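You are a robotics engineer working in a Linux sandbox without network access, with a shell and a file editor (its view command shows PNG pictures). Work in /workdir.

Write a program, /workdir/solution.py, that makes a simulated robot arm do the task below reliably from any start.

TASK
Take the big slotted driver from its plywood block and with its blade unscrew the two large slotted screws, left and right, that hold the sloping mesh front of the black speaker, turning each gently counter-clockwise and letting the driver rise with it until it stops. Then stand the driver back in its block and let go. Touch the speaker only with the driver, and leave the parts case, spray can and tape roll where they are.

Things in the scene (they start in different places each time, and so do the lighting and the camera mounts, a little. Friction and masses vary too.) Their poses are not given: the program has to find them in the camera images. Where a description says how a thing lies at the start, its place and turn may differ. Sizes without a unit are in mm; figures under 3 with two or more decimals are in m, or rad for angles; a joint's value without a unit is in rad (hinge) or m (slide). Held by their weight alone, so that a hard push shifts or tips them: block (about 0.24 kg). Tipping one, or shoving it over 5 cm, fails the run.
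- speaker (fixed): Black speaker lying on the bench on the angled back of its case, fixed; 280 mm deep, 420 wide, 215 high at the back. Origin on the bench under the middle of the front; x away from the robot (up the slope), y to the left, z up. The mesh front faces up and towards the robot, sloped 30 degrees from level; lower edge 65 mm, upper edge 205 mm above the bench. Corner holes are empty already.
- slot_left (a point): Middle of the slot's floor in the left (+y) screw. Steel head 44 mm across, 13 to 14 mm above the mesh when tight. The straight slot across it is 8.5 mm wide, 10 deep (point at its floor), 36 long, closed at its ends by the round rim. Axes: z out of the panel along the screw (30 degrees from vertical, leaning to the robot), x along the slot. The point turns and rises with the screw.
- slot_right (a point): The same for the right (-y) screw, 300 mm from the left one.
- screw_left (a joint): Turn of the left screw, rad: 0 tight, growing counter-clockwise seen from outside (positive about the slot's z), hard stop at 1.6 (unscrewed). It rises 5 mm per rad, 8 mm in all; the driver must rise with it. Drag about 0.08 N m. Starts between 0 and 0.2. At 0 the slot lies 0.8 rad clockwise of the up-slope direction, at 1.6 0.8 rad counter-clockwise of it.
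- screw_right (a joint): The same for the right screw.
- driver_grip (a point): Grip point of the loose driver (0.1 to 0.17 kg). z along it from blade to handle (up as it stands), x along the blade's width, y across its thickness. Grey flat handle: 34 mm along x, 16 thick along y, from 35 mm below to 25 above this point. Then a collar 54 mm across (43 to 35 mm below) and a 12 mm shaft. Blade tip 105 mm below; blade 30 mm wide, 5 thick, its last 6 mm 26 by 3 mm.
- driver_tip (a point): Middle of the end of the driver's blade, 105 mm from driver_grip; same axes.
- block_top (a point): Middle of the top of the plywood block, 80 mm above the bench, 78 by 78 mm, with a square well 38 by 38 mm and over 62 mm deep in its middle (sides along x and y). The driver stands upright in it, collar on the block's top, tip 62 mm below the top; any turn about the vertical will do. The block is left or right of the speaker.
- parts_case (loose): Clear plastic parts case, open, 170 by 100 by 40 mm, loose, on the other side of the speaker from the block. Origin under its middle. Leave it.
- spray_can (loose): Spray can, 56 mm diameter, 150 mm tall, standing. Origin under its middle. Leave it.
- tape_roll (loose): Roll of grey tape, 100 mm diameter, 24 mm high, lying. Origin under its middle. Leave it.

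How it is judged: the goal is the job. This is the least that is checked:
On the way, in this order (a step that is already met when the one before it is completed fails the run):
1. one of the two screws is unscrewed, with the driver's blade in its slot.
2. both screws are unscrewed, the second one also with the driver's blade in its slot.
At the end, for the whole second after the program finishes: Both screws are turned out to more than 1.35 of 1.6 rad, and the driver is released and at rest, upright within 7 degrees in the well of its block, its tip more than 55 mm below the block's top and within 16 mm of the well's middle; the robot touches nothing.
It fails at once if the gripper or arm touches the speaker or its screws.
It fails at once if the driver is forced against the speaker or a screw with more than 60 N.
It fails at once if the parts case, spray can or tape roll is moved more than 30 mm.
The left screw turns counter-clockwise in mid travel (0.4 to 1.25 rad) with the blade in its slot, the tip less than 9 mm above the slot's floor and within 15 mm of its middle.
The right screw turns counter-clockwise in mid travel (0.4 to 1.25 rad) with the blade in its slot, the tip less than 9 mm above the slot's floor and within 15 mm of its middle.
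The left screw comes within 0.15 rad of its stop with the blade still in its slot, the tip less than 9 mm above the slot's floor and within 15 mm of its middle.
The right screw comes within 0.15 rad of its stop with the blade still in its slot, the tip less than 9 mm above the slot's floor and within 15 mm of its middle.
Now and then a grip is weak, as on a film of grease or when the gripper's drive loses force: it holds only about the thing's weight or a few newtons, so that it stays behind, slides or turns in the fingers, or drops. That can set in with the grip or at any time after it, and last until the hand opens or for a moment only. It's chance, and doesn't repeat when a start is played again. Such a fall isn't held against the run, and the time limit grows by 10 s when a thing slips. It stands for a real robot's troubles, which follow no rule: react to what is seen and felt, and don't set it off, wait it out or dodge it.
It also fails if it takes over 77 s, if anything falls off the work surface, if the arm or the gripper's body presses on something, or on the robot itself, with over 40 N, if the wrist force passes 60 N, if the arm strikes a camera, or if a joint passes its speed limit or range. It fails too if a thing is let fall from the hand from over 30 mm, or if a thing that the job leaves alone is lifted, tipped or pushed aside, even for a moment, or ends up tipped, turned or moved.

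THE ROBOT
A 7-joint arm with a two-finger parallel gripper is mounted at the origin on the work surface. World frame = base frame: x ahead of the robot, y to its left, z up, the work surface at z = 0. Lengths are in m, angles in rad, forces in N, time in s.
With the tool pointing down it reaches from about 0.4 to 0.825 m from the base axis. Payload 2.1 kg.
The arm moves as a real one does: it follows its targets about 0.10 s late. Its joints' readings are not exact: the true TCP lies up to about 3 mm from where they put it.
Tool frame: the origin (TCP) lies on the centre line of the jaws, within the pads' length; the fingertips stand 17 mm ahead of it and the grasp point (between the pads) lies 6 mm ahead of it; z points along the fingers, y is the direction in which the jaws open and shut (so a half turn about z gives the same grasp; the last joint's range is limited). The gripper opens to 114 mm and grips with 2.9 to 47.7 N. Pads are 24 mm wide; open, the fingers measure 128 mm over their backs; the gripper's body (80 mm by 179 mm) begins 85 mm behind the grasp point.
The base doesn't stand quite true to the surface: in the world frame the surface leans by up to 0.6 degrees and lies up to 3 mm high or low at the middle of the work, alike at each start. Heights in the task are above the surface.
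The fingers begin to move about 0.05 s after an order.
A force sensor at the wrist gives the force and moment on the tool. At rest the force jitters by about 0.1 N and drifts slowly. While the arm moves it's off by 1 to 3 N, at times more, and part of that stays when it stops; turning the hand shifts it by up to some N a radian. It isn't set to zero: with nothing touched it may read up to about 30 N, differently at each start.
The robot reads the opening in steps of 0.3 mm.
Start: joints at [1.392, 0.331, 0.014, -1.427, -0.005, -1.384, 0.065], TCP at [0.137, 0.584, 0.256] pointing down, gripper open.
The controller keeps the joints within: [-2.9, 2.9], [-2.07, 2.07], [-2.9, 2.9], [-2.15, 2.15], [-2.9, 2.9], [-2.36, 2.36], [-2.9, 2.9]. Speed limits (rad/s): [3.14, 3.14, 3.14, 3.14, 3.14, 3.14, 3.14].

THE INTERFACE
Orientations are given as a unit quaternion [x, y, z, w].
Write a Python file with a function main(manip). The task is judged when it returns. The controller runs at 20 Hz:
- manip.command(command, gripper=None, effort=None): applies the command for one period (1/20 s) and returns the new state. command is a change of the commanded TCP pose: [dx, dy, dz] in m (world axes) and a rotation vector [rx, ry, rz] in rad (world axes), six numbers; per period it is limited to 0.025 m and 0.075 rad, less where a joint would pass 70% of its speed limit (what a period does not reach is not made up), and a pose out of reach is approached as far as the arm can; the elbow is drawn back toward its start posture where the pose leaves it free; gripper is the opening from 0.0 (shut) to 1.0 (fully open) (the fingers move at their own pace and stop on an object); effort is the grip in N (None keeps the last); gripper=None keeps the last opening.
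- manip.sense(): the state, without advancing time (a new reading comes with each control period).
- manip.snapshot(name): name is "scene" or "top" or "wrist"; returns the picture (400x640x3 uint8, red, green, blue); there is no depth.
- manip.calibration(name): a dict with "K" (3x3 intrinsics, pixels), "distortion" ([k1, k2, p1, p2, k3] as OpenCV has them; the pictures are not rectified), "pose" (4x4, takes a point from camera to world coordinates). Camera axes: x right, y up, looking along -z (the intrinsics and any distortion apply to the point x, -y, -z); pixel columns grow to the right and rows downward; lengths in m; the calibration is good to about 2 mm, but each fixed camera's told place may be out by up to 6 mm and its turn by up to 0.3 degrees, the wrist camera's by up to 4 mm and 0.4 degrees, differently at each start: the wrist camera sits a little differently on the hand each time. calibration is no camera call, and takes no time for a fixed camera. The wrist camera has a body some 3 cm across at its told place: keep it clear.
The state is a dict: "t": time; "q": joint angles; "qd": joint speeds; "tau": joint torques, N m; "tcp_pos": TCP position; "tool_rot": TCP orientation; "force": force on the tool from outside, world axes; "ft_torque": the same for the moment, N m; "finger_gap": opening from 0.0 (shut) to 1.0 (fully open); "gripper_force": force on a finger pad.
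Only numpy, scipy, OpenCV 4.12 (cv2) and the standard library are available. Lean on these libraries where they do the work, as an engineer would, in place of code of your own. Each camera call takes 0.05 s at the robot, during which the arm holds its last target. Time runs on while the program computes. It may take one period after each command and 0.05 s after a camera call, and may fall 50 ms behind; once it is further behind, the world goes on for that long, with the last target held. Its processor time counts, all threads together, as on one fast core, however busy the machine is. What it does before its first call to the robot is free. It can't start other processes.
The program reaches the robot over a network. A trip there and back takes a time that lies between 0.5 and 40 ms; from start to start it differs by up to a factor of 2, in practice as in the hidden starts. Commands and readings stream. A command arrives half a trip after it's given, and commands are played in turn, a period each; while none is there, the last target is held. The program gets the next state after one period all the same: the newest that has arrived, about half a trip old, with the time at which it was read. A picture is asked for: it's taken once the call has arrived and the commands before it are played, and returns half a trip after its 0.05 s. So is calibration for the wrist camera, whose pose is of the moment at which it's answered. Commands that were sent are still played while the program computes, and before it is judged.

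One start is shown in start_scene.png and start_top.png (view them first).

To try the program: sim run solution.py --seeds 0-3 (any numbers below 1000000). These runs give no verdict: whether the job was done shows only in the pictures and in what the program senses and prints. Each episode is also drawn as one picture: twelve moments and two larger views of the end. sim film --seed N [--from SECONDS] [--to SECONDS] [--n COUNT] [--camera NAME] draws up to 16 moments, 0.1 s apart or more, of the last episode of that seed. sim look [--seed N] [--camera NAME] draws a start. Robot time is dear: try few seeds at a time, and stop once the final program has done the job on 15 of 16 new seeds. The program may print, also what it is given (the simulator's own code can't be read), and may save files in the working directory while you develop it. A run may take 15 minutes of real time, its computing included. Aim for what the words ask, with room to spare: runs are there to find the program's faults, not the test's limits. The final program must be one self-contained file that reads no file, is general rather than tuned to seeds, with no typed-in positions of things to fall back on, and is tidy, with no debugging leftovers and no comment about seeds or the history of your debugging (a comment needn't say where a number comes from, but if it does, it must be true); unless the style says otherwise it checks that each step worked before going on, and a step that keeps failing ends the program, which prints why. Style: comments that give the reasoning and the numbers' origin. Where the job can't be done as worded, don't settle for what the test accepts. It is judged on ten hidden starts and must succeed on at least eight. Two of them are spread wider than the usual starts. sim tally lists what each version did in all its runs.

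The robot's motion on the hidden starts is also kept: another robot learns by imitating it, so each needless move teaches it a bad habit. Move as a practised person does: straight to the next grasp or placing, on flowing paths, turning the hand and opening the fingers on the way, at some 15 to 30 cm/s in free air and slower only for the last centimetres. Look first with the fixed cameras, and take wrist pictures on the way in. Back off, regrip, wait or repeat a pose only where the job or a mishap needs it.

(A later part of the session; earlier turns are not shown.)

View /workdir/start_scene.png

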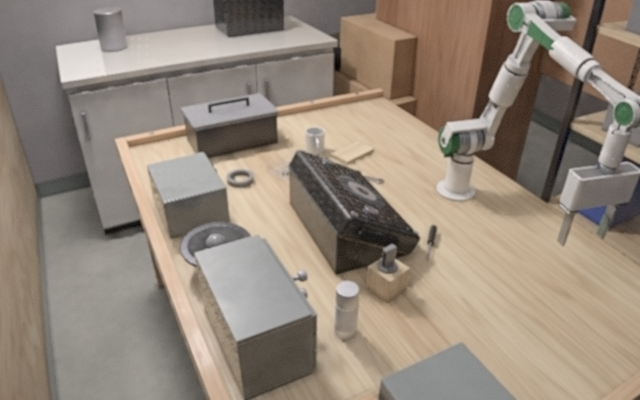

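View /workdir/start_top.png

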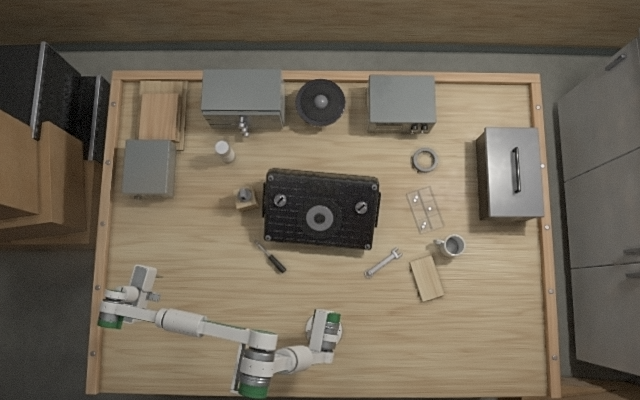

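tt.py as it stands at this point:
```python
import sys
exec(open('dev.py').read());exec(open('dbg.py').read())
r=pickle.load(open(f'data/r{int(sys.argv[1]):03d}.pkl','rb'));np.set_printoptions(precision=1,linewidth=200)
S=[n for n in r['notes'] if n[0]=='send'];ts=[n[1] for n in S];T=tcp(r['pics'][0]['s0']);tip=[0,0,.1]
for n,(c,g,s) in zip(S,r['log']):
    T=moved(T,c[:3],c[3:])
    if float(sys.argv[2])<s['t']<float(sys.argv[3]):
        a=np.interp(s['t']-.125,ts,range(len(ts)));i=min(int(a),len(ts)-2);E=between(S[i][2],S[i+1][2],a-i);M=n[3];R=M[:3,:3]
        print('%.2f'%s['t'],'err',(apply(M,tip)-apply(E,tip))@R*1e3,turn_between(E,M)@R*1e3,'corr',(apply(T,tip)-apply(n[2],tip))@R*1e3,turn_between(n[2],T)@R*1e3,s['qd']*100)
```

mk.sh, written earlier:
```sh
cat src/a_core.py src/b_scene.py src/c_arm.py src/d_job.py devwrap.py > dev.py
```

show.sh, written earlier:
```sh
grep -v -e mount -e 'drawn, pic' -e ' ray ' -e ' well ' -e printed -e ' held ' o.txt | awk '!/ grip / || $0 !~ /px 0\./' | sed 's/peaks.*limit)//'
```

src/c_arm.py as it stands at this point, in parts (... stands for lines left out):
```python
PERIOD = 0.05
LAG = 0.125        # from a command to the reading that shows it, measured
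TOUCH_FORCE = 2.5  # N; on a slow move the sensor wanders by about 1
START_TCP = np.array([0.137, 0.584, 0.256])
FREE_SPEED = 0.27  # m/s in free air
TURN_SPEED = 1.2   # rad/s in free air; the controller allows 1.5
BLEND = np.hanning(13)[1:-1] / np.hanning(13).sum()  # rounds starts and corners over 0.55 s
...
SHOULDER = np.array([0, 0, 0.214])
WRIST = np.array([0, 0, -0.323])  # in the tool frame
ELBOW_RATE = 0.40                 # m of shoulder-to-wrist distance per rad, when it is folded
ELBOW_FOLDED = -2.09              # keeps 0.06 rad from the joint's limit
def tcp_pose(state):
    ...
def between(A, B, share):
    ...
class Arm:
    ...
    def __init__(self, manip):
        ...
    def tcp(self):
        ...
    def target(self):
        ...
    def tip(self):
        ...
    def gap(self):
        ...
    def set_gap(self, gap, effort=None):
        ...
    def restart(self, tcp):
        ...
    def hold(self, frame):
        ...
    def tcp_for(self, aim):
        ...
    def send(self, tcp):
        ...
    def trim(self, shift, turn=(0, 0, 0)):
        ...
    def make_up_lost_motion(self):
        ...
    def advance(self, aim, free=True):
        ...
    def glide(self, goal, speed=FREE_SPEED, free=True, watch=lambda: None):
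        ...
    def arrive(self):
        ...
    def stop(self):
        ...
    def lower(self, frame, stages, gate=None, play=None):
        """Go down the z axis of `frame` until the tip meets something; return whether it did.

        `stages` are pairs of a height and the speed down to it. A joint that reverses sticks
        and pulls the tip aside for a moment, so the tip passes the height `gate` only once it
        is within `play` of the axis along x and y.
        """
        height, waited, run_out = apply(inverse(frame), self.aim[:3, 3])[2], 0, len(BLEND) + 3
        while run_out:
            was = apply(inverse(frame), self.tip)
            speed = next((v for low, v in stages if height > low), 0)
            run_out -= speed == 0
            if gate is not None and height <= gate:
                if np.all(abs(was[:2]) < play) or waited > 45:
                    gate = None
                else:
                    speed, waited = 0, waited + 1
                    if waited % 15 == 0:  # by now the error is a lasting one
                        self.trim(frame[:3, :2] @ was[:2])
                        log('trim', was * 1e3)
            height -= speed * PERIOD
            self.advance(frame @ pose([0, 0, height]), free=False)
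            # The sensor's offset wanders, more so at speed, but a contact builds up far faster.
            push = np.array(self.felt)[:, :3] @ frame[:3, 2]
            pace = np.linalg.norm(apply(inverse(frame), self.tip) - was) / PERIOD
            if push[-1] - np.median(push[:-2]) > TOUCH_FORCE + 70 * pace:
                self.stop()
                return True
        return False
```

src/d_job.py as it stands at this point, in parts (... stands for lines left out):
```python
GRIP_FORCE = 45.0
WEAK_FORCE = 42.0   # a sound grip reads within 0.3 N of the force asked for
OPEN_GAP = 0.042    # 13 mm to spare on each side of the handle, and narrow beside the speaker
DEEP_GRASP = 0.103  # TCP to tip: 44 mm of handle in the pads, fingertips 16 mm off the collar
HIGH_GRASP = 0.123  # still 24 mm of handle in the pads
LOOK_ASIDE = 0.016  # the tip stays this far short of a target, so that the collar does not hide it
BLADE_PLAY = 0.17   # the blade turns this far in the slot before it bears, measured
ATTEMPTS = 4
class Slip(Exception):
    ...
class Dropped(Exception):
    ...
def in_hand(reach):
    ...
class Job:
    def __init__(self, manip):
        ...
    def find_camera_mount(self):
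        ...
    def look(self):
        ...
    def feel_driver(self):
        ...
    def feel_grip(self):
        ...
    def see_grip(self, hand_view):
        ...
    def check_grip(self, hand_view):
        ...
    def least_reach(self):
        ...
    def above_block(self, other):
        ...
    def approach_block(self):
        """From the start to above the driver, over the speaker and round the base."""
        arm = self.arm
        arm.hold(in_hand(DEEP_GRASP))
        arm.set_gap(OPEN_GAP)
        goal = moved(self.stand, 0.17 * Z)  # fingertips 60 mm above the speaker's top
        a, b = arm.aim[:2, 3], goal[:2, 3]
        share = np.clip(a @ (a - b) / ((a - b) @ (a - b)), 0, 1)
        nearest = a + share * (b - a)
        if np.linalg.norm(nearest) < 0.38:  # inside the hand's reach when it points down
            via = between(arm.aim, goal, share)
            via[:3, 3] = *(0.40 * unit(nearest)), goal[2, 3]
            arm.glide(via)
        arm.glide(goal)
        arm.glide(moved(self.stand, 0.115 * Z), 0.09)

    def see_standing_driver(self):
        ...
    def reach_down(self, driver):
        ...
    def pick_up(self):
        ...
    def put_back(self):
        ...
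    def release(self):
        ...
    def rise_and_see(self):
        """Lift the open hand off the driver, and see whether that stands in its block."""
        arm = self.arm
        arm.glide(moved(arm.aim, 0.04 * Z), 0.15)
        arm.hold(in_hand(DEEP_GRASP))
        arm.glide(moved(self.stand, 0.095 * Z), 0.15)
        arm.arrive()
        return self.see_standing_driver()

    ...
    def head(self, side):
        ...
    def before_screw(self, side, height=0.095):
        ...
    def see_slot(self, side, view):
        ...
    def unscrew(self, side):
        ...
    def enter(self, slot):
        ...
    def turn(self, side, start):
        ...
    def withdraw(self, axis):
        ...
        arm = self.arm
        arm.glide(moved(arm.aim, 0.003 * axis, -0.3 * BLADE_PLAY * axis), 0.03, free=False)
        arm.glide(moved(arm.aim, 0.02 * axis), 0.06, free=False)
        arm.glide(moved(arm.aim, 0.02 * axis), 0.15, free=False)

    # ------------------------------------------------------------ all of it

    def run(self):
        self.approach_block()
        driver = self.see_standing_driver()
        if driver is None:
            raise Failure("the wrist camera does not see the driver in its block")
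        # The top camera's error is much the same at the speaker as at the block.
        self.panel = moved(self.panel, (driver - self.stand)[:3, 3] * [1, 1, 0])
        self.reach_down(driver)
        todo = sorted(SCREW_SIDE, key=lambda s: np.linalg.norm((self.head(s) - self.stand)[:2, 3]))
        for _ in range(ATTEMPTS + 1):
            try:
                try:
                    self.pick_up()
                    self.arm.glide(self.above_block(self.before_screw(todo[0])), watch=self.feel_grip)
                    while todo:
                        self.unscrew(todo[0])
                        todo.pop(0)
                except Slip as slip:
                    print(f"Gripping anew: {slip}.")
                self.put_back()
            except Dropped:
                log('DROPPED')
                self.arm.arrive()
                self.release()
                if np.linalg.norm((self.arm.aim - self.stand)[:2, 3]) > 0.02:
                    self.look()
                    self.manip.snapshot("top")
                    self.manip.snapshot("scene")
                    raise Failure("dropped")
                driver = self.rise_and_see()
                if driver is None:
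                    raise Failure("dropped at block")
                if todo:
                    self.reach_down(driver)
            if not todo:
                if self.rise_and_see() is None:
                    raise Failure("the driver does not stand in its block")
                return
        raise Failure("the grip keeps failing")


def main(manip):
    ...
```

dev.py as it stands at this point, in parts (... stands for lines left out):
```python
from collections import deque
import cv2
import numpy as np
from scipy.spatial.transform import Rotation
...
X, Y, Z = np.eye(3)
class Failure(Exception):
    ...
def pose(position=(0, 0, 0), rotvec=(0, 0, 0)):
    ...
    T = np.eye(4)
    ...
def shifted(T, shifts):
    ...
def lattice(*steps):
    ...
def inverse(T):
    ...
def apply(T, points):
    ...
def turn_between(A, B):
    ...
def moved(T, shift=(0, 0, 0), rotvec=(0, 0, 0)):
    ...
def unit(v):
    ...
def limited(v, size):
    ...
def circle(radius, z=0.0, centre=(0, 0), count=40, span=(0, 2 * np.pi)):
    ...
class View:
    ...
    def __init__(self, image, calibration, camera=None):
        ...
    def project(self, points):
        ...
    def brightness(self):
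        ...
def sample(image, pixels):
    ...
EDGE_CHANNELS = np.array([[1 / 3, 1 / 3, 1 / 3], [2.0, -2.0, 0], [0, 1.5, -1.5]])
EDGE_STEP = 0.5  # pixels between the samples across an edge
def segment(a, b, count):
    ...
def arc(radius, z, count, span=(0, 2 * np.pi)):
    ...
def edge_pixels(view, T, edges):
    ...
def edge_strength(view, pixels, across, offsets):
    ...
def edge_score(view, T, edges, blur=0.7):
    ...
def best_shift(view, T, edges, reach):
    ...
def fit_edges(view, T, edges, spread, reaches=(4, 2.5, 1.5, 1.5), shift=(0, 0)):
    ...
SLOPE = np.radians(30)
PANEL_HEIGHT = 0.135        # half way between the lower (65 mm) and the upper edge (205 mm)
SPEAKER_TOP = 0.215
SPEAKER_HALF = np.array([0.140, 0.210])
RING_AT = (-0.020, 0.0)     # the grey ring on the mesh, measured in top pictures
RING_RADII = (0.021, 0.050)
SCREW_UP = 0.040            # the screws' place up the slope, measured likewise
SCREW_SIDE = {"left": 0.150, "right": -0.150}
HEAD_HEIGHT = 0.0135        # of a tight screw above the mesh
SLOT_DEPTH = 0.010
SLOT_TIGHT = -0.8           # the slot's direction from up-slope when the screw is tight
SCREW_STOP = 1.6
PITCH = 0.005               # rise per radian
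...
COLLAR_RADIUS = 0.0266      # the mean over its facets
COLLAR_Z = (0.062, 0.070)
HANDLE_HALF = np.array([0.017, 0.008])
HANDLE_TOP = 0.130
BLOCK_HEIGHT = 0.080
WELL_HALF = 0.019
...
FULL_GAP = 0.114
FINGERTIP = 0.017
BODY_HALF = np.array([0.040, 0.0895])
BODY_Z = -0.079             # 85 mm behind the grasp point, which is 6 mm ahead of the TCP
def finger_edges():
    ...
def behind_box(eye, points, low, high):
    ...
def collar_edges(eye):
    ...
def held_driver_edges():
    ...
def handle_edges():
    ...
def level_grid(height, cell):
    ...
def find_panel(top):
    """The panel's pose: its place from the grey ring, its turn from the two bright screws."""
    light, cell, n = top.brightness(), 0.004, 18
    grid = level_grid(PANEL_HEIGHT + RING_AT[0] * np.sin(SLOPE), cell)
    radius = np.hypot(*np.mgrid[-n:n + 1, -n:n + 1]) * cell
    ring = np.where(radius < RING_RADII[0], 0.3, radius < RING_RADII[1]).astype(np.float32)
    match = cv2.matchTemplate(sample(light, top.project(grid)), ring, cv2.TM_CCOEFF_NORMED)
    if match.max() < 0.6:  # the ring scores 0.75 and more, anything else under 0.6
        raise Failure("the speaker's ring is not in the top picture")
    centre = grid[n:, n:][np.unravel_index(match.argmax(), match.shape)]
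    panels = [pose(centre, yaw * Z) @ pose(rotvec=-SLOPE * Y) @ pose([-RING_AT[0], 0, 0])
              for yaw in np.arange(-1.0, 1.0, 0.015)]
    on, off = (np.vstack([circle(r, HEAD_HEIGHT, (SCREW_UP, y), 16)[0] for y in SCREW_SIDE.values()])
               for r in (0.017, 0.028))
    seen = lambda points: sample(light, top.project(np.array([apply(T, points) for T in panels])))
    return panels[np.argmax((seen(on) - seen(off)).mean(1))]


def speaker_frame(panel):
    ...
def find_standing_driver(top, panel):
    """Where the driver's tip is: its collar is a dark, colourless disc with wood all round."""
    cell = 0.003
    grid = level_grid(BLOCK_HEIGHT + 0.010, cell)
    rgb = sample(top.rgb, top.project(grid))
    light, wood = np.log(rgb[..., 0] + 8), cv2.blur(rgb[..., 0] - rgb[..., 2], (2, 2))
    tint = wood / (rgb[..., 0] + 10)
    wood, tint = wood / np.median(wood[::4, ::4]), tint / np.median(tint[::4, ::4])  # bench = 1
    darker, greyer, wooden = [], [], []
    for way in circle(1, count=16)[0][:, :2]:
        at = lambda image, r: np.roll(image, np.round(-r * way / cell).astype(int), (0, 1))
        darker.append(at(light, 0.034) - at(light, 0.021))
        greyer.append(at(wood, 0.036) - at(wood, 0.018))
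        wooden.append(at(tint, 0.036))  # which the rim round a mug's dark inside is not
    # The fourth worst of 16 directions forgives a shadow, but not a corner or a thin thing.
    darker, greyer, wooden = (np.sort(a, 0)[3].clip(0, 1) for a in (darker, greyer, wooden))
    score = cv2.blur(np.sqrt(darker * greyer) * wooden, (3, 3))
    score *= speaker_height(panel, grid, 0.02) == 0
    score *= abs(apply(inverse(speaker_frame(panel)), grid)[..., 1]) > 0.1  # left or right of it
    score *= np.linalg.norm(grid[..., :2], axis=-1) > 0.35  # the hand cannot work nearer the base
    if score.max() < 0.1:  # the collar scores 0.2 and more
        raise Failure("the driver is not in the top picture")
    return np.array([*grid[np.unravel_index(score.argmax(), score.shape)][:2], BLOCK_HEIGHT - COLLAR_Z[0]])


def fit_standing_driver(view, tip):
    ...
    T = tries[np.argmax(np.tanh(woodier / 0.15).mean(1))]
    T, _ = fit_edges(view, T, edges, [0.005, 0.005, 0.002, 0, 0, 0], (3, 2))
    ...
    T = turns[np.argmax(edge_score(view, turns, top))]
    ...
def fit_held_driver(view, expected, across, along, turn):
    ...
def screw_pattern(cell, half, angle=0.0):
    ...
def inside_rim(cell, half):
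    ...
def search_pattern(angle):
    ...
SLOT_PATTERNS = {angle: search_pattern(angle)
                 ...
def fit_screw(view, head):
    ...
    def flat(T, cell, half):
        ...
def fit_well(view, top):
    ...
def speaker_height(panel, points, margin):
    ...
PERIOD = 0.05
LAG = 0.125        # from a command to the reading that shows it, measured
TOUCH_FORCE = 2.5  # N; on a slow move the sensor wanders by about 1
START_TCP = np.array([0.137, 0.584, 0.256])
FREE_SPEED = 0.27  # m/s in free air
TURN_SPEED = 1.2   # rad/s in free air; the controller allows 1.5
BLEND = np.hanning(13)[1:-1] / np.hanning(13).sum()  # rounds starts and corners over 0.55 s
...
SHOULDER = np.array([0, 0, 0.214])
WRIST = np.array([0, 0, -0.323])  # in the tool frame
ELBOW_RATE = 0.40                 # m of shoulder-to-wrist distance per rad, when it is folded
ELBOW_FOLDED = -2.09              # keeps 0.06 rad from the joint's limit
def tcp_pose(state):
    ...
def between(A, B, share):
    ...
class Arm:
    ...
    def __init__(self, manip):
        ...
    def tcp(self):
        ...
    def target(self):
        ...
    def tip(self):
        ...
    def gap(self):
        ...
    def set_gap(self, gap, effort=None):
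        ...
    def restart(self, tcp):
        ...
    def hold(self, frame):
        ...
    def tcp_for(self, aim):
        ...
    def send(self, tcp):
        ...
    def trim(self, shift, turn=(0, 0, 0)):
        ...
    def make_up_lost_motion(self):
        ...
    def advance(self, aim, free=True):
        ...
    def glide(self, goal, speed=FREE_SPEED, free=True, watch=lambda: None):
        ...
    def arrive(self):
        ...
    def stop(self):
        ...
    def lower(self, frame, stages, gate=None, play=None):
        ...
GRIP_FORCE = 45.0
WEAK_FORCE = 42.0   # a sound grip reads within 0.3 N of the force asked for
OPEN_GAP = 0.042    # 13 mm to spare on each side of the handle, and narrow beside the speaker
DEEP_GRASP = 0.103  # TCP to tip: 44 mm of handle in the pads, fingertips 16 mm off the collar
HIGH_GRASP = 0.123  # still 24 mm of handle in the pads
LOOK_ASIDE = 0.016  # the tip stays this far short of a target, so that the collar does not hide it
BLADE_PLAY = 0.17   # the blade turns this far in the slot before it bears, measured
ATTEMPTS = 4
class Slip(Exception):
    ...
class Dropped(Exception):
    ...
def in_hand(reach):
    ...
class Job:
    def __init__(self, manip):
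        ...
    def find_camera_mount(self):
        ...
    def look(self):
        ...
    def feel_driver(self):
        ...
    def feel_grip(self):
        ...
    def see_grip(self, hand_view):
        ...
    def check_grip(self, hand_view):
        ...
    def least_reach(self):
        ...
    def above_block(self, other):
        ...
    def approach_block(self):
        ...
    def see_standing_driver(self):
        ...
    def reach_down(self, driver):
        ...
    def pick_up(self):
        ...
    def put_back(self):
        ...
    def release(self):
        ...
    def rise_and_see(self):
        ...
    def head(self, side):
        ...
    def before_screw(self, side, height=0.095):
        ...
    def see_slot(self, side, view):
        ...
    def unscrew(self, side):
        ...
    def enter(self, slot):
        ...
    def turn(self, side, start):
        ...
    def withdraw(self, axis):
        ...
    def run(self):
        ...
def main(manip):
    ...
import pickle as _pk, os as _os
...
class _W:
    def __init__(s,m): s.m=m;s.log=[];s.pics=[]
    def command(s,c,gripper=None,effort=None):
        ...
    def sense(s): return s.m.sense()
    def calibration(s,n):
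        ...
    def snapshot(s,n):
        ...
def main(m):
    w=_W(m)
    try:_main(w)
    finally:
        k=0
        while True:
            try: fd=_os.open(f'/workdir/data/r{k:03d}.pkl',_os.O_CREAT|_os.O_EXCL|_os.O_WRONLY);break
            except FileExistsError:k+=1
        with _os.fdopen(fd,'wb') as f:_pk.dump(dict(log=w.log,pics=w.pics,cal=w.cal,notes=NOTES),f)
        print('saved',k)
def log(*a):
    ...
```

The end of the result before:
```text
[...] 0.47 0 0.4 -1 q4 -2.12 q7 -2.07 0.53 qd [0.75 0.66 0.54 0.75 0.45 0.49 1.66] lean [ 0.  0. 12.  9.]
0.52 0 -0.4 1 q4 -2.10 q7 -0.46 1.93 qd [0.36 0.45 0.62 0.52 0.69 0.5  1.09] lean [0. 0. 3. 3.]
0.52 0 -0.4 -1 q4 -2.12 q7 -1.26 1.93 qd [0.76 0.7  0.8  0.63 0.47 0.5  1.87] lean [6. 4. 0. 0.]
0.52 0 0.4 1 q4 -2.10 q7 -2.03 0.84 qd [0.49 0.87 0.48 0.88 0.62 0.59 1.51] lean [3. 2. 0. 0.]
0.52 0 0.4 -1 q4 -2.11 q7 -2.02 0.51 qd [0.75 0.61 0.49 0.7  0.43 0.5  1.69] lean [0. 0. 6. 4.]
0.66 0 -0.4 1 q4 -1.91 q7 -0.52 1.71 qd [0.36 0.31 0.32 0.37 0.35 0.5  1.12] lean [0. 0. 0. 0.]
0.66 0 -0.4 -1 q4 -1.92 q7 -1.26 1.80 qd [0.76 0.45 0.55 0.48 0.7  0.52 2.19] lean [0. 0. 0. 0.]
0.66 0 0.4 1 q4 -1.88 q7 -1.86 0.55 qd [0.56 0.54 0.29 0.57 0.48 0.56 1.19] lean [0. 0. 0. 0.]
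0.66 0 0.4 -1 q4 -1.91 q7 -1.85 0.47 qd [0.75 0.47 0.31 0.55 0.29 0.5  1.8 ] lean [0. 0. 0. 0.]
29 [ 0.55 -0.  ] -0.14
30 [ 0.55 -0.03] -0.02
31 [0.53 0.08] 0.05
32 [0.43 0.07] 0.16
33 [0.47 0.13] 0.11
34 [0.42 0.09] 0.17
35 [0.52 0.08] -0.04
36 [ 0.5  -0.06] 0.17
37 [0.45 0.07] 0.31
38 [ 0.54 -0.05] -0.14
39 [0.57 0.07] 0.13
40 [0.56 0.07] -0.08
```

```bash
cd /workdir; sim run dev.py --seeds 23,27,31,32,33 > o.txt; sh show.sh; grep ' ray ' o.txt
```

```text
seed 23: ran (32.1 s, 0.15 s of it while the program computed)
  : {'wrist_N': 10.37, 'joint_speed': 0.58}
    4.5 standing [ 470.38 -317.53   20.85] [3.38 4.47 2.85] -0.208 0.7
    8.8 grip [  1.9    0.06 100.91] -0.012 px 1.404 0.592 44.935
    8.8 screw right [-1.98  2.98 -0.  ] 0.184 0.93
    11.4 enter True [-0.35 -0.09 -8.01]
    14.1 turn True False 0.039 0.226
    16.6 screw left [-3.66  0.98 -0.  ] 0.172 0.946
    18.6 enter True [-0.18 -2.29 -1.74]
    19.3 trim [ 1.52 -2.27 -2.56]
    20.5 enter True [ -1.67   2.32 -11.48]
    23.1 turn True False 0.028 0.152
    29.2 put True [-0.18  2.43 -2.09]
    30.6 standing [ 472.3  -314.14   21.02] [ 1.47  1.48 -0.34] -0.256 0.747
    saved 41
seed 27: ran (32.12 s, 0.14 s of it while the program computed)
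  : {'wrist_N': 10.09, 'joint_speed': 0.59}
    4.8 standing [ 435.45 -411.94   16.9 ] [-4.55  6.06 -1.1 ] -0.038 0.709
    9.6 grip [ 2.29 -0.02 94.53] 0.001 px 1.353 0.592 44.935
    9.6 screw right [ 0.15 -0.27 -0.  ] 0.087 0.948
    12.1 enter True [-0.27 -0.01 -7.24]
    14.8 turn True False 0.016 0.18
    17.3 grip [ 0.28 -0.09 98.28] -0.005 px 1.338 0.763 44.936
    17.3 screw left [ 0.82  0.99 -0.  ] 0.008 0.948
    20.1 enter True [ -0.7    0.38 -10.8 ]
    23.0 turn True False 0.037 0.209
    29.3 put True [-0.48  0.34 -0.05]
    30.7 standing [ 434.51 -408.04   17.64] [ 0.24  0.2  -1.77] -0.163 0.734
    saved 43
seed 31: ran (31.34 s, 0.1 s of it while the program computed)
  : {'wrist_N': 7.56, 'joint_speed': 0.58}
    4.6 standing [ 543.22 -339.41   18.56] [-10.78  -2.41   0.56] -0.411 0.709
    9.0 screw right [ 3.19  1.09 -0.  ] 0.178 0.962
    11.8 enter True [ -0.17  -0.26 -11.99]
    14.5 turn True False 0.029 0.205
    17.0 screw left [-0.08  1.1  -0.  ] 0.15 0.964
    19.5 enter True [-0.05  0.03 -7.92]
    22.6 turn True False 0.144 0.197
    28.6 put True [-0.09  0.08 -0.15]
    29.9 standing [ 545.89 -340.41   19.76] [-0.11 -1.12  0.07] -0.449 0.747
    saved 44
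seed 32: ran (28.82 s, 0.09 s of it while the program computed)
  : {'wrist_N': 13.9, 'joint_speed': 0.55}
    2.3 standing [455.61 333.32  18.78] [  6.61 -10.68   0.78] -0.002 0.662
    6.4 screw left [-1.8  1.7 -0. ] 0.075 0.961
    9.5 enter True [ -0.5    0.39 -12.9 ]
    12.3 turn True False 0.03 0.181
    14.8 screw right [ 2.81 -1.47 -0.  ] 0.081 0.967
    17.5 enter True [ 0.7  -0.61 -9.16]
    20.4 turn True False 0.035 0.181
    26.1 put True [-0.01 -0.14  0.17]
    27.4 standing [451.01 333.71  12.28] [-0.43  0.58 -1.67] -0.04 0.848
    saved 42
seed 33: ran (31.07 s, 0.13 s of it while the program computed)
  : {'wrist_N': 14.72, 'joint_speed': 0.66}
    4.5 standing [ 517.34 -312.05   18.59] [5.34 0.95 0.59] 0.264 0.81
    8.8 screw right [-1.45  1.58  0.  ] 0.174 0.974
    11.5 enter True [ -0.48  -0.06 -11.32]
    14.2 turn True False 0.039 0.22
    16.8 screw left [-1.37  1.08  0.  ] 0.168 0.974
    19.6 enter True [ -0.61   0.98 -11.71]
    22.3 turn True False 0.037 0.218
    28.2 put True [-0.11 -0.06  0.27]
    29.6 standing [ 519.67 -308.88   20.72] [1.3  0.45 1.99] 0.274 0.759
    saved 45
5 run
    8.8 ray -1.964 0.73 3.365
    16.6 ray -2.812 -0.509 3.365
    9.6 ray -0.324 3.635 1.41
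    17.3 ray 0.402 4.909 1.41
    9.0 ray 0.91 0.615 1.689
    17.0 ray -0.731 -1.485 1.689
    6.4 ray -1.34 -1.501 -4.046
    14.8 ray 1.157 0.868 -4.046
    8.8 ray -1.619 -4.265 0.739
    16.8 ray -1.55 -2.497 0.739
```

```bash
cd /workdir; python3 tt.py 41 17.8 20.7 | sed 's/\] \[[^]]*\] corr/] corr/'; python3 - <<'E'
exec(open('dev.py').read());exec(open('dbg.py').read())
r=pickle.load(open('data/r041.pkl','rb'))
for c,g,s in r['log'][::2]:
    if 18<s['t']<23.3: print('%.2f'%s['t'],s['force']@tcp(s)[:3,:3])
E
```

```text
17.82 err [-0.3  0.2  1. ] corr [-1.5 -0.5  0.3] [ 1.2  3.3 -0. ] [ 14.4  10.5 -14.5  -2.  -10.7   9.3   8.1]
17.88 err [-0.4  0.2  1. ] corr [-1.5 -0.5  0.3] [ 1.2  3.3 -0. ] [ 14.3  10.1 -14.6  -1.8 -10.2   8.9   7.9]
17.93 err [-0.4  0.3  1. ] corr [-1.5 -0.5  0.3] [ 1.2  3.3 -0. ] [ 14.2   9.7 -14.5  -1.5  -9.8   8.1   7.2]
17.98 err [-0.4  0.3  1. ] corr [-1.5 -0.5  0.3] [ 1.2  3.3 -0. ] [ 14.    8.8 -14.4  -1.   -9.    7.3   6.7]
18.02 err [-0.4  0.4  0.9] corr [-1.5 -0.5  0.3] [1.2 3.3 0. ] [ 14.2   8.  -14.3  -0.5  -8.1   6.3   5.9]
18.07 err [-0.3  0.4  0.8] corr [-1.5 -0.5  0.3] [1.2 3.3 0. ] [ 14.1   7.1 -14.2  -0.4  -7.2   5.1   5.3]
18.12 err [-0.3  0.4  0.8] corr [-1.5 -0.5  0.3] [1.2 3.3 0. ] [ 14.1   6.2 -14.2   0.1  -6.7   4.4   4.7]
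18.18 err [-0.3  0.5  0.8] corr [-1.5 -0.5  0.3] [1.2 3.3 0. ] [ 14.1   5.5 -14.   -0.1  -5.7   3.5   4.2]
18.23 err [-0.4  0.7  0.8] corr [-1.5 -0.5  0.3] [1.2 3.3 0. ] [ 13.9   5.1 -14.    0.1  -5.3   3.1   3.8]
18.27 err [-0.4  0.9  0.9] corr [-1.5 -0.5  0.3] [1.2 3.3 0. ] [ 13.8   4.9 -13.9  -0.   -4.9   2.8   3.6]
18.32 err [-0.5  1.1  1. ] corr [-1.5 -0.5  0.3] [1.2 3.3 0. ] [ 13.6   4.7 -14.   -0.   -4.8   2.7   3.4]
18.38 err [-0.4  1.4  1.1] corr [-1.5 -0.5  0.3] [1.2 3.3 0. ] [ 13.3   4.8 -14.1   0.1  -4.7   2.8   3.3]
18.43 err [-0.3  1.8  1.3] corr [-1.5 -0.5  0.3] [1.2 3.3 0. ] [ 13.1   4.6 -14.4   0.   -4.6   2.8   3.2]
18.48 err [-0.1  2.3  1.4] corr [-1.5 -0.5  0.3] [1.2 3.3 0. ] [ 12.9   4.7 -14.6   0.1  -4.4   2.8   3.1]
18.52 err [0.2 2.9 1.6] corr [-1.5 -0.5  0.3] [1.2 3.3 0. ] [ 12.8   4.6 -15.    0.1  -4.2   2.8   3.1]
18.57 err [0.4 2.9 1.2] corr [-1.5 -0.5  0.3] [1.2 3.3 0. ] [ 23.5   3.6 -18.9   1.2  -9.4  -0.8   4.4]
18.62 err [-0.2  2.3  0.5] corr [-1.5 -0.5  0.3] [ 1.2  3.3 -0. ] [ 12.    4.4 -11.    0.    0.5  12.5   0.2]
18.68 err [-1.3  1.8  0.8] corr [-1.5 -0.5  0.3] [ 1.2  3.3 -0. ] [10.6  3.2 -8.7  1.3 -0.7 -6.9 -0.9]
18.73 err [-1.5  0.2  0.5] corr [-1.5 -0.5  0.3] [ 1.2  3.3 -0. ] [ 12.1  -0.6 -11.   -0.   -7.6   0.1   0.6]
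18.77 err [-1.9 -0.6  0.9] corr [-1.5 -0.5  0.3] [ 1.2  3.3 -0. ] [ 12.6   1.2 -12.8  -0.7  -0.7  -2.4  -0.1]
18.82 err [-1.9 -0.5  0.9] corr [-1.5 -0.5  0.3] [ 1.2  3.3 -0. ] [ 12.8   1.7 -11.8   1.4  -2.4  -1.    1.3]
18.88 err [-2.  -0.3  0.9] corr [-1.5 -0.5  0.3] [ 1.2  3.3 -0. ] [ 12.6   2.  -11.5   2.1  -1.9  -1.9   0.7]
18.93 err [-2.  -0.   0.8] corr [-1.5 -0.5  0.3] [1.2 3.3 0. ] [ 12.4   2.3 -11.8   2.4  -1.6  -1.6   0.6]
18.98 err [-1.9  0.3  0.8] corr [-1.5 -0.5  0.3] [1.2 3.3 0. ] [ 11.5   2.5 -11.6   2.6  -2.   -1.1   0.6]
19.02 err [-1.5  0.7  0.9] corr [-1.5 -0.5  0.3] [1.2 3.3 0. ] [ 11.4   2.5 -12.7   2.7  -2.   -0.1   2.3]
19.07 err [-0.8  1.2  0.9] corr [-1.5 -0.5  0.3] [1.2 3.3 0. ] [ 11.2   2.3 -13.5   2.9  -1.9  -0.    0.7]
19.12 err [0.2 1.7 1. ] corr [-1.5 -0.5  0.3] [1.2 3.3 0. ] [ 11.1   2.  -14.6   2.7  -1.    1.6   0.8]
19.18 err [1.3 2.1 1. ] corr [-1.5 -0.5  0.3] [1.2 3.3 0. ] [ 10.8   1.8 -13.4   2.8  -1.8   0.1   0.6]
19.23 err [2.  2.2 1. ] corr [-1.5 -0.5  0.3] [1.2 3.3 0. ] [ 8.3  1.8 -8.9  1.9 -1.3 -0.4  0.9]
19.27 err [2.1 2.3 1. ] corr [-1.5 -0.5  0.3] [1.2 3.3 0. ] [10.7  1.6 -8.8  1.4 -1.8 -1.5  1.1]
19.32 err [1.5 2.3 1. ] corr [-1.5 -0.5  0.3] [1.2 3.3 0. ] [10.7  1.5 -8.6  0.8 -1.1 -0.9  1. ]
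19.38 err [1.1 2.1 1. ] corr [-3.  -2.8  0.2] [1.2 3.3 0. ] [10.5  1.4 -8.7  1.2 -1.5 -0.2  1.4]
19.43 err [0.8 1.7 0.9] corr [-3.  -2.8  0.2] [1.2 3.3 0. ] [11.6  3.8 -6.4  3.6 -4.6 -2.6  7.3]
19.48 err [-0.3  0.   0.9] corr [-3.  -2.8  0.2] [1.2 3.3 0. ] [12.1  3.4 -5.1  3.4 -2.1  0.1  4.9]
19.52 err [-1.4 -1.3  0.7] corr [-3.  -2.8  0.3] [1.2 3.3 0. ] [12.9  2.2 -7.6  2.2 -1.8 -0.7  2.7]
19.57 err [-2.3 -2.1  0.5] corr [-3.  -2.8  0.3] [ 1.2  3.3 -0. ] [12.3  1.5 -8.6  1.4 -1.3 -0.7  1.5]
19.62 err [-2.9 -2.5  0.3] corr [-3.  -2.8  0.3] [ 1.2  3.3 -0. ] [11.   1.4 -9.   1.3 -1.4 -0.1  1.2]
19.68 err [-3.1 -2.7  0.3] corr [-3.  -2.8  0.3] [ 1.2  3.3 -0. ] [10.   1.5 -9.5  1.2 -1.4  0.2  1. ]
19.73 err [-3.  -2.6  0.3] corr [-3.  -2.8  0.3] [ 1.2  3.3 -0. ] [ 8.6  1.8 -9.9  1.2 -1.5  0.2  0.9]
19.77 err [-2.5 -2.2  0.4] corr [-3.  -2.8  0.3] [ 1.2  3.3 -0. ] [ 7.2  2.1 -9.   0.9 -1.6 -0.1  1.2]
19.82 err [-2.1 -1.6  0.6] corr [-3.  -2.8  0.3] [1.2 3.3 0. ] [ 6.7  2.5 -8.8  0.7 -1.7 -0.1  1.2]
19.88 err [-1.6 -1.1  0.7] corr [-3.  -2.8  0.2] [1.2 3.3 0. ] [ 6.   2.8 -8.7  0.4 -1.8  2.5  1.4]
19.93 err [-1.  -0.8  0.9] corr [-3.  -2.8  0.2] [1.2 3.3 0. ] [ 5.6  3.1 -8.5  0.5 -2.1  3.   1.5]
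19.98 err [-0.6 -0.6  1. ] corr [-3.  -2.8  0.2] [1.2 3.3 0. ] [ 8.   3.4 -8.7  0.3 -1.1  2.9  1.7]
20.02 err [-0.8 -0.8  1. ] corr [-3.  -2.8  0.2] [1.2 3.3 0. ] [ 8.4  3.6 -7.8  0.2 -2.   3.8  1.6]
20.07 err [-1.  -1.1  0.9] corr [-3.  -2.8  0.2] [1.2 3.3 0. ] [ 8.2  3.8 -8.1  0.3 -2.4  3.4  1.6]
20.12 err [-1.2 -1.2  0.9] corr [-3.  -2.8  0.3] [1.2 3.3 0. ] [ 8.   3.7 -8.1  0.3 -2.2  3.4  1.6]
20.18 err [-1.3 -1.4  0.8] corr [-3.  -2.8  0.3] [1.2 3.3 0. ] [ 7.9  3.7 -8.1  0.2 -2.3  3.4  1.6]
20.23 err [-1.5 -1.5  0.8] corr [-3.  -2.8  0.3] [1.2 3.3 0. ] [ 7.7  3.6 -8.   0.1 -2.2  3.5  1.6]
20.27 err [-1.6 -1.6  0.8] corr [-3.  -2.8  0.3] [1.2 3.3 0. ] [ 7.6  3.8 -7.9  0.1 -2.1  3.6  1.6]
20.32 err [-1.6 -1.7  0.8] corr [-3.  -2.8  0.3] [1.2 3.3 0. ] [ 7.3  3.7 -7.8  0.2 -2.1  3.4  1.5]
20.38 err [-1.7 -1.7  0.8] corr [-3.  -2.8  0.3] [1.2 3.3 0. ] [ 7.1  3.7 -7.7  0.2 -2.1  3.4  1.4]
20.43 err [-1.7 -1.8  0.7] corr [-3.  -2.8  0.3] [1.2 3.3 0. ] [ 7.5  2.5 -6.9  2.3 -2.9 -1.8  0.6]
20.48 err [-1.7 -2.3 -0.1] corr [-3.  -2.8  0.3] [ 1.2  3.3 -0. ] [10.2  2.6 -7.3  1.9 -4.4 -2.5  9.7]
20.52 err [-1.7 -2.4 -0.9] corr [-3.  -2.8  0.2] [1.2 3.3 0. ] [ 5.2  1.8 -4.4  2.  -1.5 -1.9  2.9]
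20.57 err [-0.8 -1.6 -0.6] corr [-3.  -2.8  0.2] [1.2 3.3 0. ] [ 8.4  1.5 -5.5  0.7 -3.6 -1.8  5. ]
20.62 err [-0.1 -0.7  0. ] corr [-3.  -2.8  0.2] [1.2 3.3 0. ] [ 7.1  1.2 -7.1  1.1 -0.7 -0.2  1.7]
20.68 err [-0.1 -0.8  0. ] corr [-3.  -2.8  0.2] [1.3 3.3 0. ] [ 7.   1.  -7.1  0.9 -0.1  0.  -0.5]
18.07 [-13.11  10.02  -5.83]
18.18 [-12.77   9.55  -5.53]
18.27 [-13.17   9.71  -5.42]
18.38 [-13.23  10.16  -5.92]
18.48 [-13.47   9.9   -6.47]
18.57 [-13.11  10.15 -11.05]
18.68 [-13.04  10.8   -5.72]
18.77 [-12.66  10.4   -6.04]
18.88 [-12.49   9.14  -5.7 ]
18.98 [-12.97   9.68  -5.94]
19.07 [-12.64  10.06  -5.59]
19.18 [-12.53   9.55  -6.01]
19.27 [-12.46   9.59  -5.77]
19.38 [-12.92   9.59  -5.33]
19.48 [-12.74   9.41  -5.86]
19.57 [-12.43   9.47  -5.48]
19.68 [-12.64   9.74  -5.7 ]
19.77 [-12.75  10.05  -5.36]
19.88 [-13.26   9.8   -5.98]
19.98 [-12.19   9.7   -5.74]
20.07 [-13.66   9.31  -5.48]
20.18 [-13.28  10.06  -6.04]
20.27 [-13.32  10.16  -6.  ]
20.38 [-12.4   10.17  -5.92]
20.48 [-12.12  10.5  -11.72]
20.57 [-12.39  12.13 -12.73]
20.68 [-12.09  12.54 -13.36]
20.77 [-12.79  11.16 -13.68]
20.88 [-12.62  10.88 -13.99]
20.98 [-12.47  10.53 -13.45]
21.07 [-13.77   8.85 -13.05]
21.18 [-15.28   8.78 -14.83]
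21.27 [-15.6    7.94 -14.05]
21.38 [-15.38   6.81 -14.32]
21.48 [-14.36   3.99 -14.96]
21.57 [-16.19   3.39 -14.27]
21.68 [-15.58   2.76 -15.46]
21.77 [-13.85   0.62 -14.58]
21.88 [-14.04  -0.45 -16.18]
21.98 [-13.94  -1.12 -16.21]
22.07 [-13.8   -2.49 -14.91]
22.18 [-12.15  -4.84 -16.22]
22.27 [-11.04  -6.03 -14.58]
22.38 [ -9.17  -6.8  -15.34]
22.48 [-10.02  -7.95 -15.32]
22.57 [ -8.57  -9.12 -16.21]
22.68 [ -7.22  -9.5  -16.44]
22.77 [ -6.25 -10.26 -15.96]
22.88 [ -5.41  -9.95 -15.04]
22.98 [ -4.48 -10.87 -16.05]
23.07 [ -5.54 -10.29 -16.09]
23.18 [ -3.94  -9.97 -15.87]
23.27 [ -4.49  -9.39 -15.42]
```

```bash
cd /workdir; python3 - <<'E'
def sub(f,a,b):
    s=open(f).read();assert s.count(a)==1,(f,a,s.count(a));open(f,'w').write(s.replace(a,b))
f='src/c_arm.py'
sub(f,"waited > 45:","waited > 60:")
sub(f,"waited % 15 == 0:  # by now the error is a lasting one","waited % 25 == 0:  # a stuck joint comes free within a second; this lasts")
f='src/d_job.py'
s=open(f).read();i=s.index('        for _ in range(ATTEMPTS + 1):');j=s.index('def main')
s=s[:i]+'''        for _ in range(ATTEMPTS + 1):
            try:
                self.work(todo)
                if todo:
                    continue  # the open fingers are still round the handle
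            except Dropped:
                print("The driver has left the fingers.")
                self.arm.arrive()
                self.release()
                if np.linalg.norm((self.arm.aim - self.stand)[:2, 3]) > 0.03:
                    raise Failure("the driver fell away from its block, and cannot be picked up lying")
            driver = self.rise_and_see()
            if driver is None:
                raise Failure("the driver does not stand upright in its block")
            if not todo:
                return
            self.reach_down(driver)
        raise Failure("the grip keeps failing")


def main(manip):
    try:
        Job(manip).run()
        print("Both screws are at their stops, and the driver stands in its block.")
    except Failure as failure:
        print(f"Stopped: {failure}.")
'''
s=s.replace('''    def run(self):''','''    def work(self, todo):
        """With one grip, unscrew the screws in `todo`, striking each off, and put the driver back."""
        try:
            self.pick_up()
            self.arm.glide(self.above_block(self.before_screw(todo[0])), watch=self.feel_grip)
            while todo:
                self.unscrew(todo[0])
                todo.pop(0)
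        except Slip as slip:
            print(f"Gripping anew: {slip}.")
        self.put_back()

    def run(self):''')
open(f,'w').write(s)
E
sh mk.sh
cat dev.py > fa.py; cat >> fa.py <<'E'
_c=_W.command
def _cmd(s,c,gripper=None,effort=None):
    if gripper==0 and not hasattr(s,'t0'): s.t0=_T[0]
    if hasattr(s,'t0') and 1.05<_T[0]-s.t0<1.5: gripper=.2
    st=_c(s,c,gripper,effort)
    if hasattr(s,'t0') and 1.05<_T[0]-s.t0<3.5: st=dict(st,gripper_force=45.)
    return st
_W.command=_cmd
E
cat dev.py > fb.py; cat >> fb.py <<'E'
_c=_W.command
def _cmd(s,c,gripper=None,effort=None):
    if gripper==0 and not hasattr(s,'t0'): s.t0=_T[0]
    if gripper and hasattr(s,'t0'): s.t0=1e9
    weak=hasattr(s,'t0') and _T[0]-s.t0>5.0
    st=_c(s,c,gripper,2.9 if weak else effort)
    return dict(st,gripper_force=45.) if weak else st
_W.command=_cmd
E
sim run fa.py --seeds 34 > o.txt; sh show.sh;  sim run fb.py --seeds 35 > o.txt; sh show.sh
```

```text
seed 34: ran (7.53 s, 0.07 s of it while the program computed)
  : {'wrist_N': 3.84, 'joint_speed': 0.32}
    2.1 standing [449.9  481.34  16.77] [ 0.9   8.34 -1.23] 0.528 0.724
    The driver has left the fingers.
    Stopped: the driver fell away from its block, and cannot be picked up lying.
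    saved 46
1 run
seed 35: ran (39.01 s, 0.1 s of it while the program computed)
  : {'wrist_N': 10.58, 'joint_speed': 0.55}
    2.5 standing [421.   248.31  17.45] [ 2.    0.31 -0.55] -0.104 0.812
    6.7 screw left [-0.5   2.32  0.  ] 0.024 0.975
    9.6 enter True [ -0.43   0.17 -13.75]
    13.5 turn False False 0.314 0.025
    15.0 grip [-11.37  -0.61 105.63] 0.085 px 4.828 0.895 45.0
    Gripping anew: the driver has moved in the fingers.
    19.4 put True [0.26 0.34 0.34]
    23.1 screw left [-2.25 -0.85 -0.  ] 1.602 0.967
    24.9 screw right [ 4.53 -1.   -0.  ] 0.149 0.976
    27.8 enter True [ -0.07   0.52 -11.04]
    30.4 turn True False 0.033 0.209
    36.2 put True [0.39 0.92 1.08]
    37.6 standing [420.03 252.01  12.12] [ 0.41  1.38 -0.54] -0.111 0.797
    Both screws are at their stops, and the driver stands in its block.
    saved 47
1 run
```

```bash
cd /workdir; sim film --seed 34 --from 3 --to 7.5 --n 8; python3 - <<'E'
exec(open('dev.py').read());exec(open('dbg.py').read())
r=pickle.load(open('data/r046.pkl','rb'))
for c,g,s in r['log'][::2]:
    if 3<s['t']: print('%.2f'%s['t'],s['tcp_pos']*1e3,g,round(s['finger_gap']*114,1),round(s['gripper_force'],1),s['force'])
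E
```

```text
picture: /workdir/pics/part_1_34.png
3.08 [449.43 481.51 165.74] 0.368421052631579 41.9 0.0 [-13.45   5.98  10.19]
3.18 [449.48 481.74 154.07] 0.368421052631579 41.9 0.0 [-12.22   7.47   9.69]
3.28 [449.51 481.7  143.19] 0.368421052631579 41.9 0.0 [-12.73   6.2   10.49]
3.38 [449.49 481.62 133.61] 0.368421052631579 41.9 0.0 [-11.37   5.88   9.86]
3.48 [449.47 481.55 126.27] 0.368421052631579 41.9 0.0 [-12.43   4.34   9.94]
3.58 [449.5  481.54 121.8 ] 0.368421052631579 41.9 0.0 [-12.58   5.32   9.45]
3.68 [449.58 481.58 119.9 ] 0.0 41.4 0.0 [-11.79   6.08   9.57]
3.78 [449.68 481.64 119.43] 0.0 31.6 0.0 [-11.66   5.79   9.71]
3.88 [449.6  481.82 119.13] 0.0 18.4 0.1 [-11.93   6.53   9.3 ]
3.98 [449.7  481.7  119.15] 0.0 15.8 44.8 [-12.32   6.18  11.37]
4.17 [449.7  481.72 119.13] 0.0 15.8 44.8 [-12.34   6.37  12.6 ]
4.27 [449.69 481.73 119.1 ] 0.0 15.8 44.8 [-12.29   6.25  13.81]
4.37 [449.59 481.59 119.34] 0.0 15.8 44.8 [-11.38   5.94   7.42]
4.47 [448.09 479.76 122.66] 0.0 15.8 44.8 [-12.05   5.79   8.02]
4.57 [448.   479.16 132.51] 0.0 15.8 44.8 [-12.21   7.04   8.31]
4.75 [448.78 481.26 155.47] 0.0 15.8 44.8 [-11.88   5.31   9.3 ]
4.85 [447.87 480.61 160.7 ] 0.2 16.4 0.0 [-12.85   5.88   8.69]
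4.95 [447.62 480.16 174.48] 0.2 21.8 0.0 [-12.21   5.16   9.66]
5.05 [448.21 480.95 191.91] 0.2 22.7 0.0 [-12.07   5.38   8.33]
5.15 [448.41 481.3  213.51] 0.0 22.7 0.0 [-11.56   7.04  10.55]
5.25 [448.81 481.35 238.52] 0.0 18.1 0.0 [-12.24   5.78   9.02]
5.35 [448.02 478.44 262.5 ] 0.0 6.0 0.0 [-11.63   6.24  10.19]
5.45 [446.08 470.12 282.98] 0.0 0.9 0.0 [-10.52   4.25  11.63]
5.55 [442.77 453.49 296.22] 0.0 0.6 0.0 [-11.65   5.88   9.31]
5.65 [438.64 432.91 303.66] 0.0 0.6 0.0 [-10.7    6.73  11.55]
5.75 [436.48 418.6  307.8 ] 0.0 0.6 0.0 [-12.11   5.4    9.96]
5.85 [434.78 413.23 309.09] 0.0 0.6 0.0 [-10.91   6.25  10.16]
5.95 [433.79 412.51 307.54] 0.368421052631579 0.6 0.0 [-11.22   6.35  10.21]
6.05 [433.96 411.79 306.18] 0.368421052631579 5.2 0.0 [-11.67   6.62  10.09]
6.15 [433.76 411.9  305.57] 0.368421052631579 17.2 0.0 [-10.76   6.51   9.41]
```

View /workdir/pics/part_1_34.png

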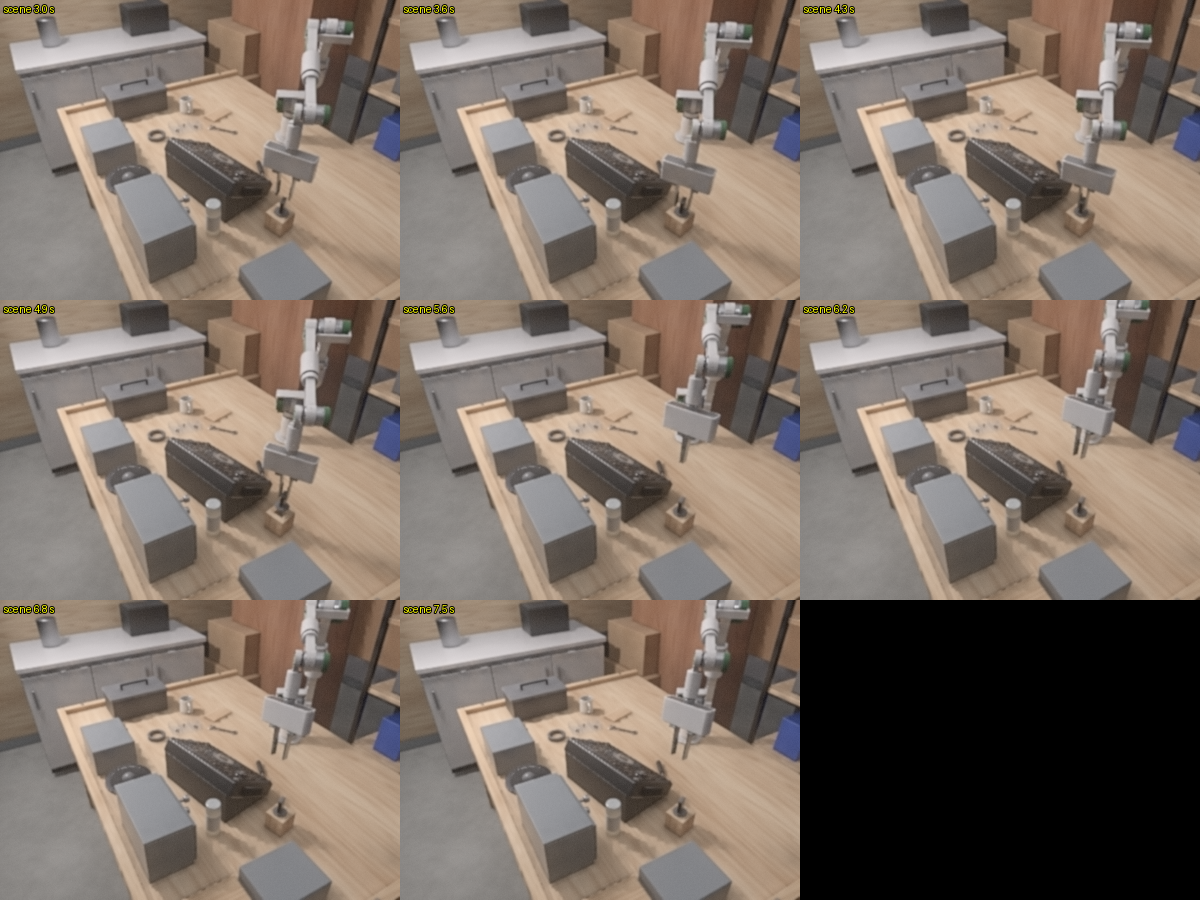

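```bash
cd /workdir; python3 - <<'E'
def sub(f,a,b):
    s=open(f).read();assert s.count(a)==1,(f,a,s.count(a));open(f,'w').write(s.replace(a,b))
f='src/d_job.py'
sub(f,'''                print("The driver has left the fingers.")
                self.arm.arrive()
                self.release()
                if np.linalg.norm((self.arm.aim - self.stand)[:2, 3]) > 0.03:
                    raise Failure("the driver fell away from its block, and cannot be picked up lying")
''','''                # It may have stayed in the well or fallen back into it. Lying anywhere else, it
                # is out of this program's means.
                print("The driver has left the fingers.")
                self.release()
''')
sub(f,'''        arm.hold(in_hand(DEEP_GRASP))
        arm.glide(moved(self.stand, 0.095''','''        arm.hold(in_hand(DEEP_GRASP))
        if np.linalg.norm((arm.aim - self.stand)[:2, 3]) > 0.03:  # the driver was lost on the way
            arm.glide(self.above_block(arm.aim))
        arm.glide(moved(self.stand, 0.095''')
E
sh mk.sh; (cat dev.py; sed -n '/^_c=_W.command/,$p' fa.py) > fc.py; sim run fc.py --seeds 34 > o.txt; sh show.sh
```

```text
seed 34: ran (34.4 s, 0.31 s of it while the program computed)
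  : {'wrist_N': 14.48, 'joint_speed': 0.49}
    2.3 standing [449.88 481.43  16.74] [ 0.88  8.43 -1.26] 0.525 0.763
    The driver has left the fingers.
    7.5 standing [452.1  477.84  11.62] [ 4.65 -2.53 -1.18] 0.484 0.671
    11.7 screw left [ 1.05 -0.75  0.  ] 0.017 0.952
    14.8 enter True [ -0.5    1.24 -13.75]
    17.6 turn True False 0.032 0.193
    20.2 screw right [-0.97 -0.72  0.  ] 0.15 0.957
    23.0 enter True [  0.07   0.46 -11.02]
    25.7 turn True False 0.03 0.156
    31.6 put True [0.27 0.68 1.12]
    33.0 standing [449.13 479.61  11.08] [ 0.33  0.46 -1.54] 0.486 0.81
    Both screws are at their stops, and the driver stands in its block.
    saved 48
1 run
```

```bash
cd /workdir; python3 - <<'E'
import re
s=open('dev.py').read()
s=s.replace("    centre = grid[n:, n:]","    m=match.copy();cv2.circle(m,np.unravel_index(match.argmax(), match.shape)[::-1],15,0,-1);A.append((match.max(),m.max()))\n    centre = grid[n:, n:]").replace("    if score.max() < 0.1:","    m=score.copy();cv2.circle(m,np.unravel_index(score.argmax(), score.shape)[::-1],12,0,-1);B.append((score.max(),m.max()))\n    if score.max() < 0.1:")
A=[];B=[];exec(s);exec(open('dbg.py').read())
for k in range(13,49):
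    r=pickle.load(open(f'data/r{k:03d}.pkl','rb'))
    try:v=View(r['pics'][0]['im'],r['cal']['top']);find_standing_driver(v,find_panel(v))
    except Exception as e:print(k,e)
A=np.array(A);B=np.array(B);print(A[:,0].min(),A[:,1].max(),np.sort(B[:,0])[:6],np.sort(B[:,1])[-6:],(B[:,0]/B[:,1]).min())
X_=[]
for k in range(29,49):
    r=pickle.load(open(f'data/r{k:03d}.pkl','rb'));T=[n for n in r['notes'] if n[0]=='turn'];runs=[]
    for a,b in zip([None]+T,T):
        if a is None or b[1]-a[1]>1:runs.append([])
        runs[-1].append(b[4])
    X_+=[max(x[-22:-7]) for x in runs]
print(np.sort(X_))
E
```

```text
0.73278016 0.5905138 [0.3  0.3  0.3  0.31 0.31 0.31] [0.13 0.14 0.14 0.14 0.15 0.15] 2.1227183
[-0.    0.    0.    0.01  0.01  0.01  0.01  0.01  0.01  0.01  0.01  0.01  0.01  0.01  0.01  0.01  0.01  0.02  0.02  0.02  0.02  0.02  0.02  0.02  0.02  0.02  0.02  0.02
  0.03  0.03  0.03  0.03  0.03  0.04  0.05  0.05  0.06  0.06  0.06]
```

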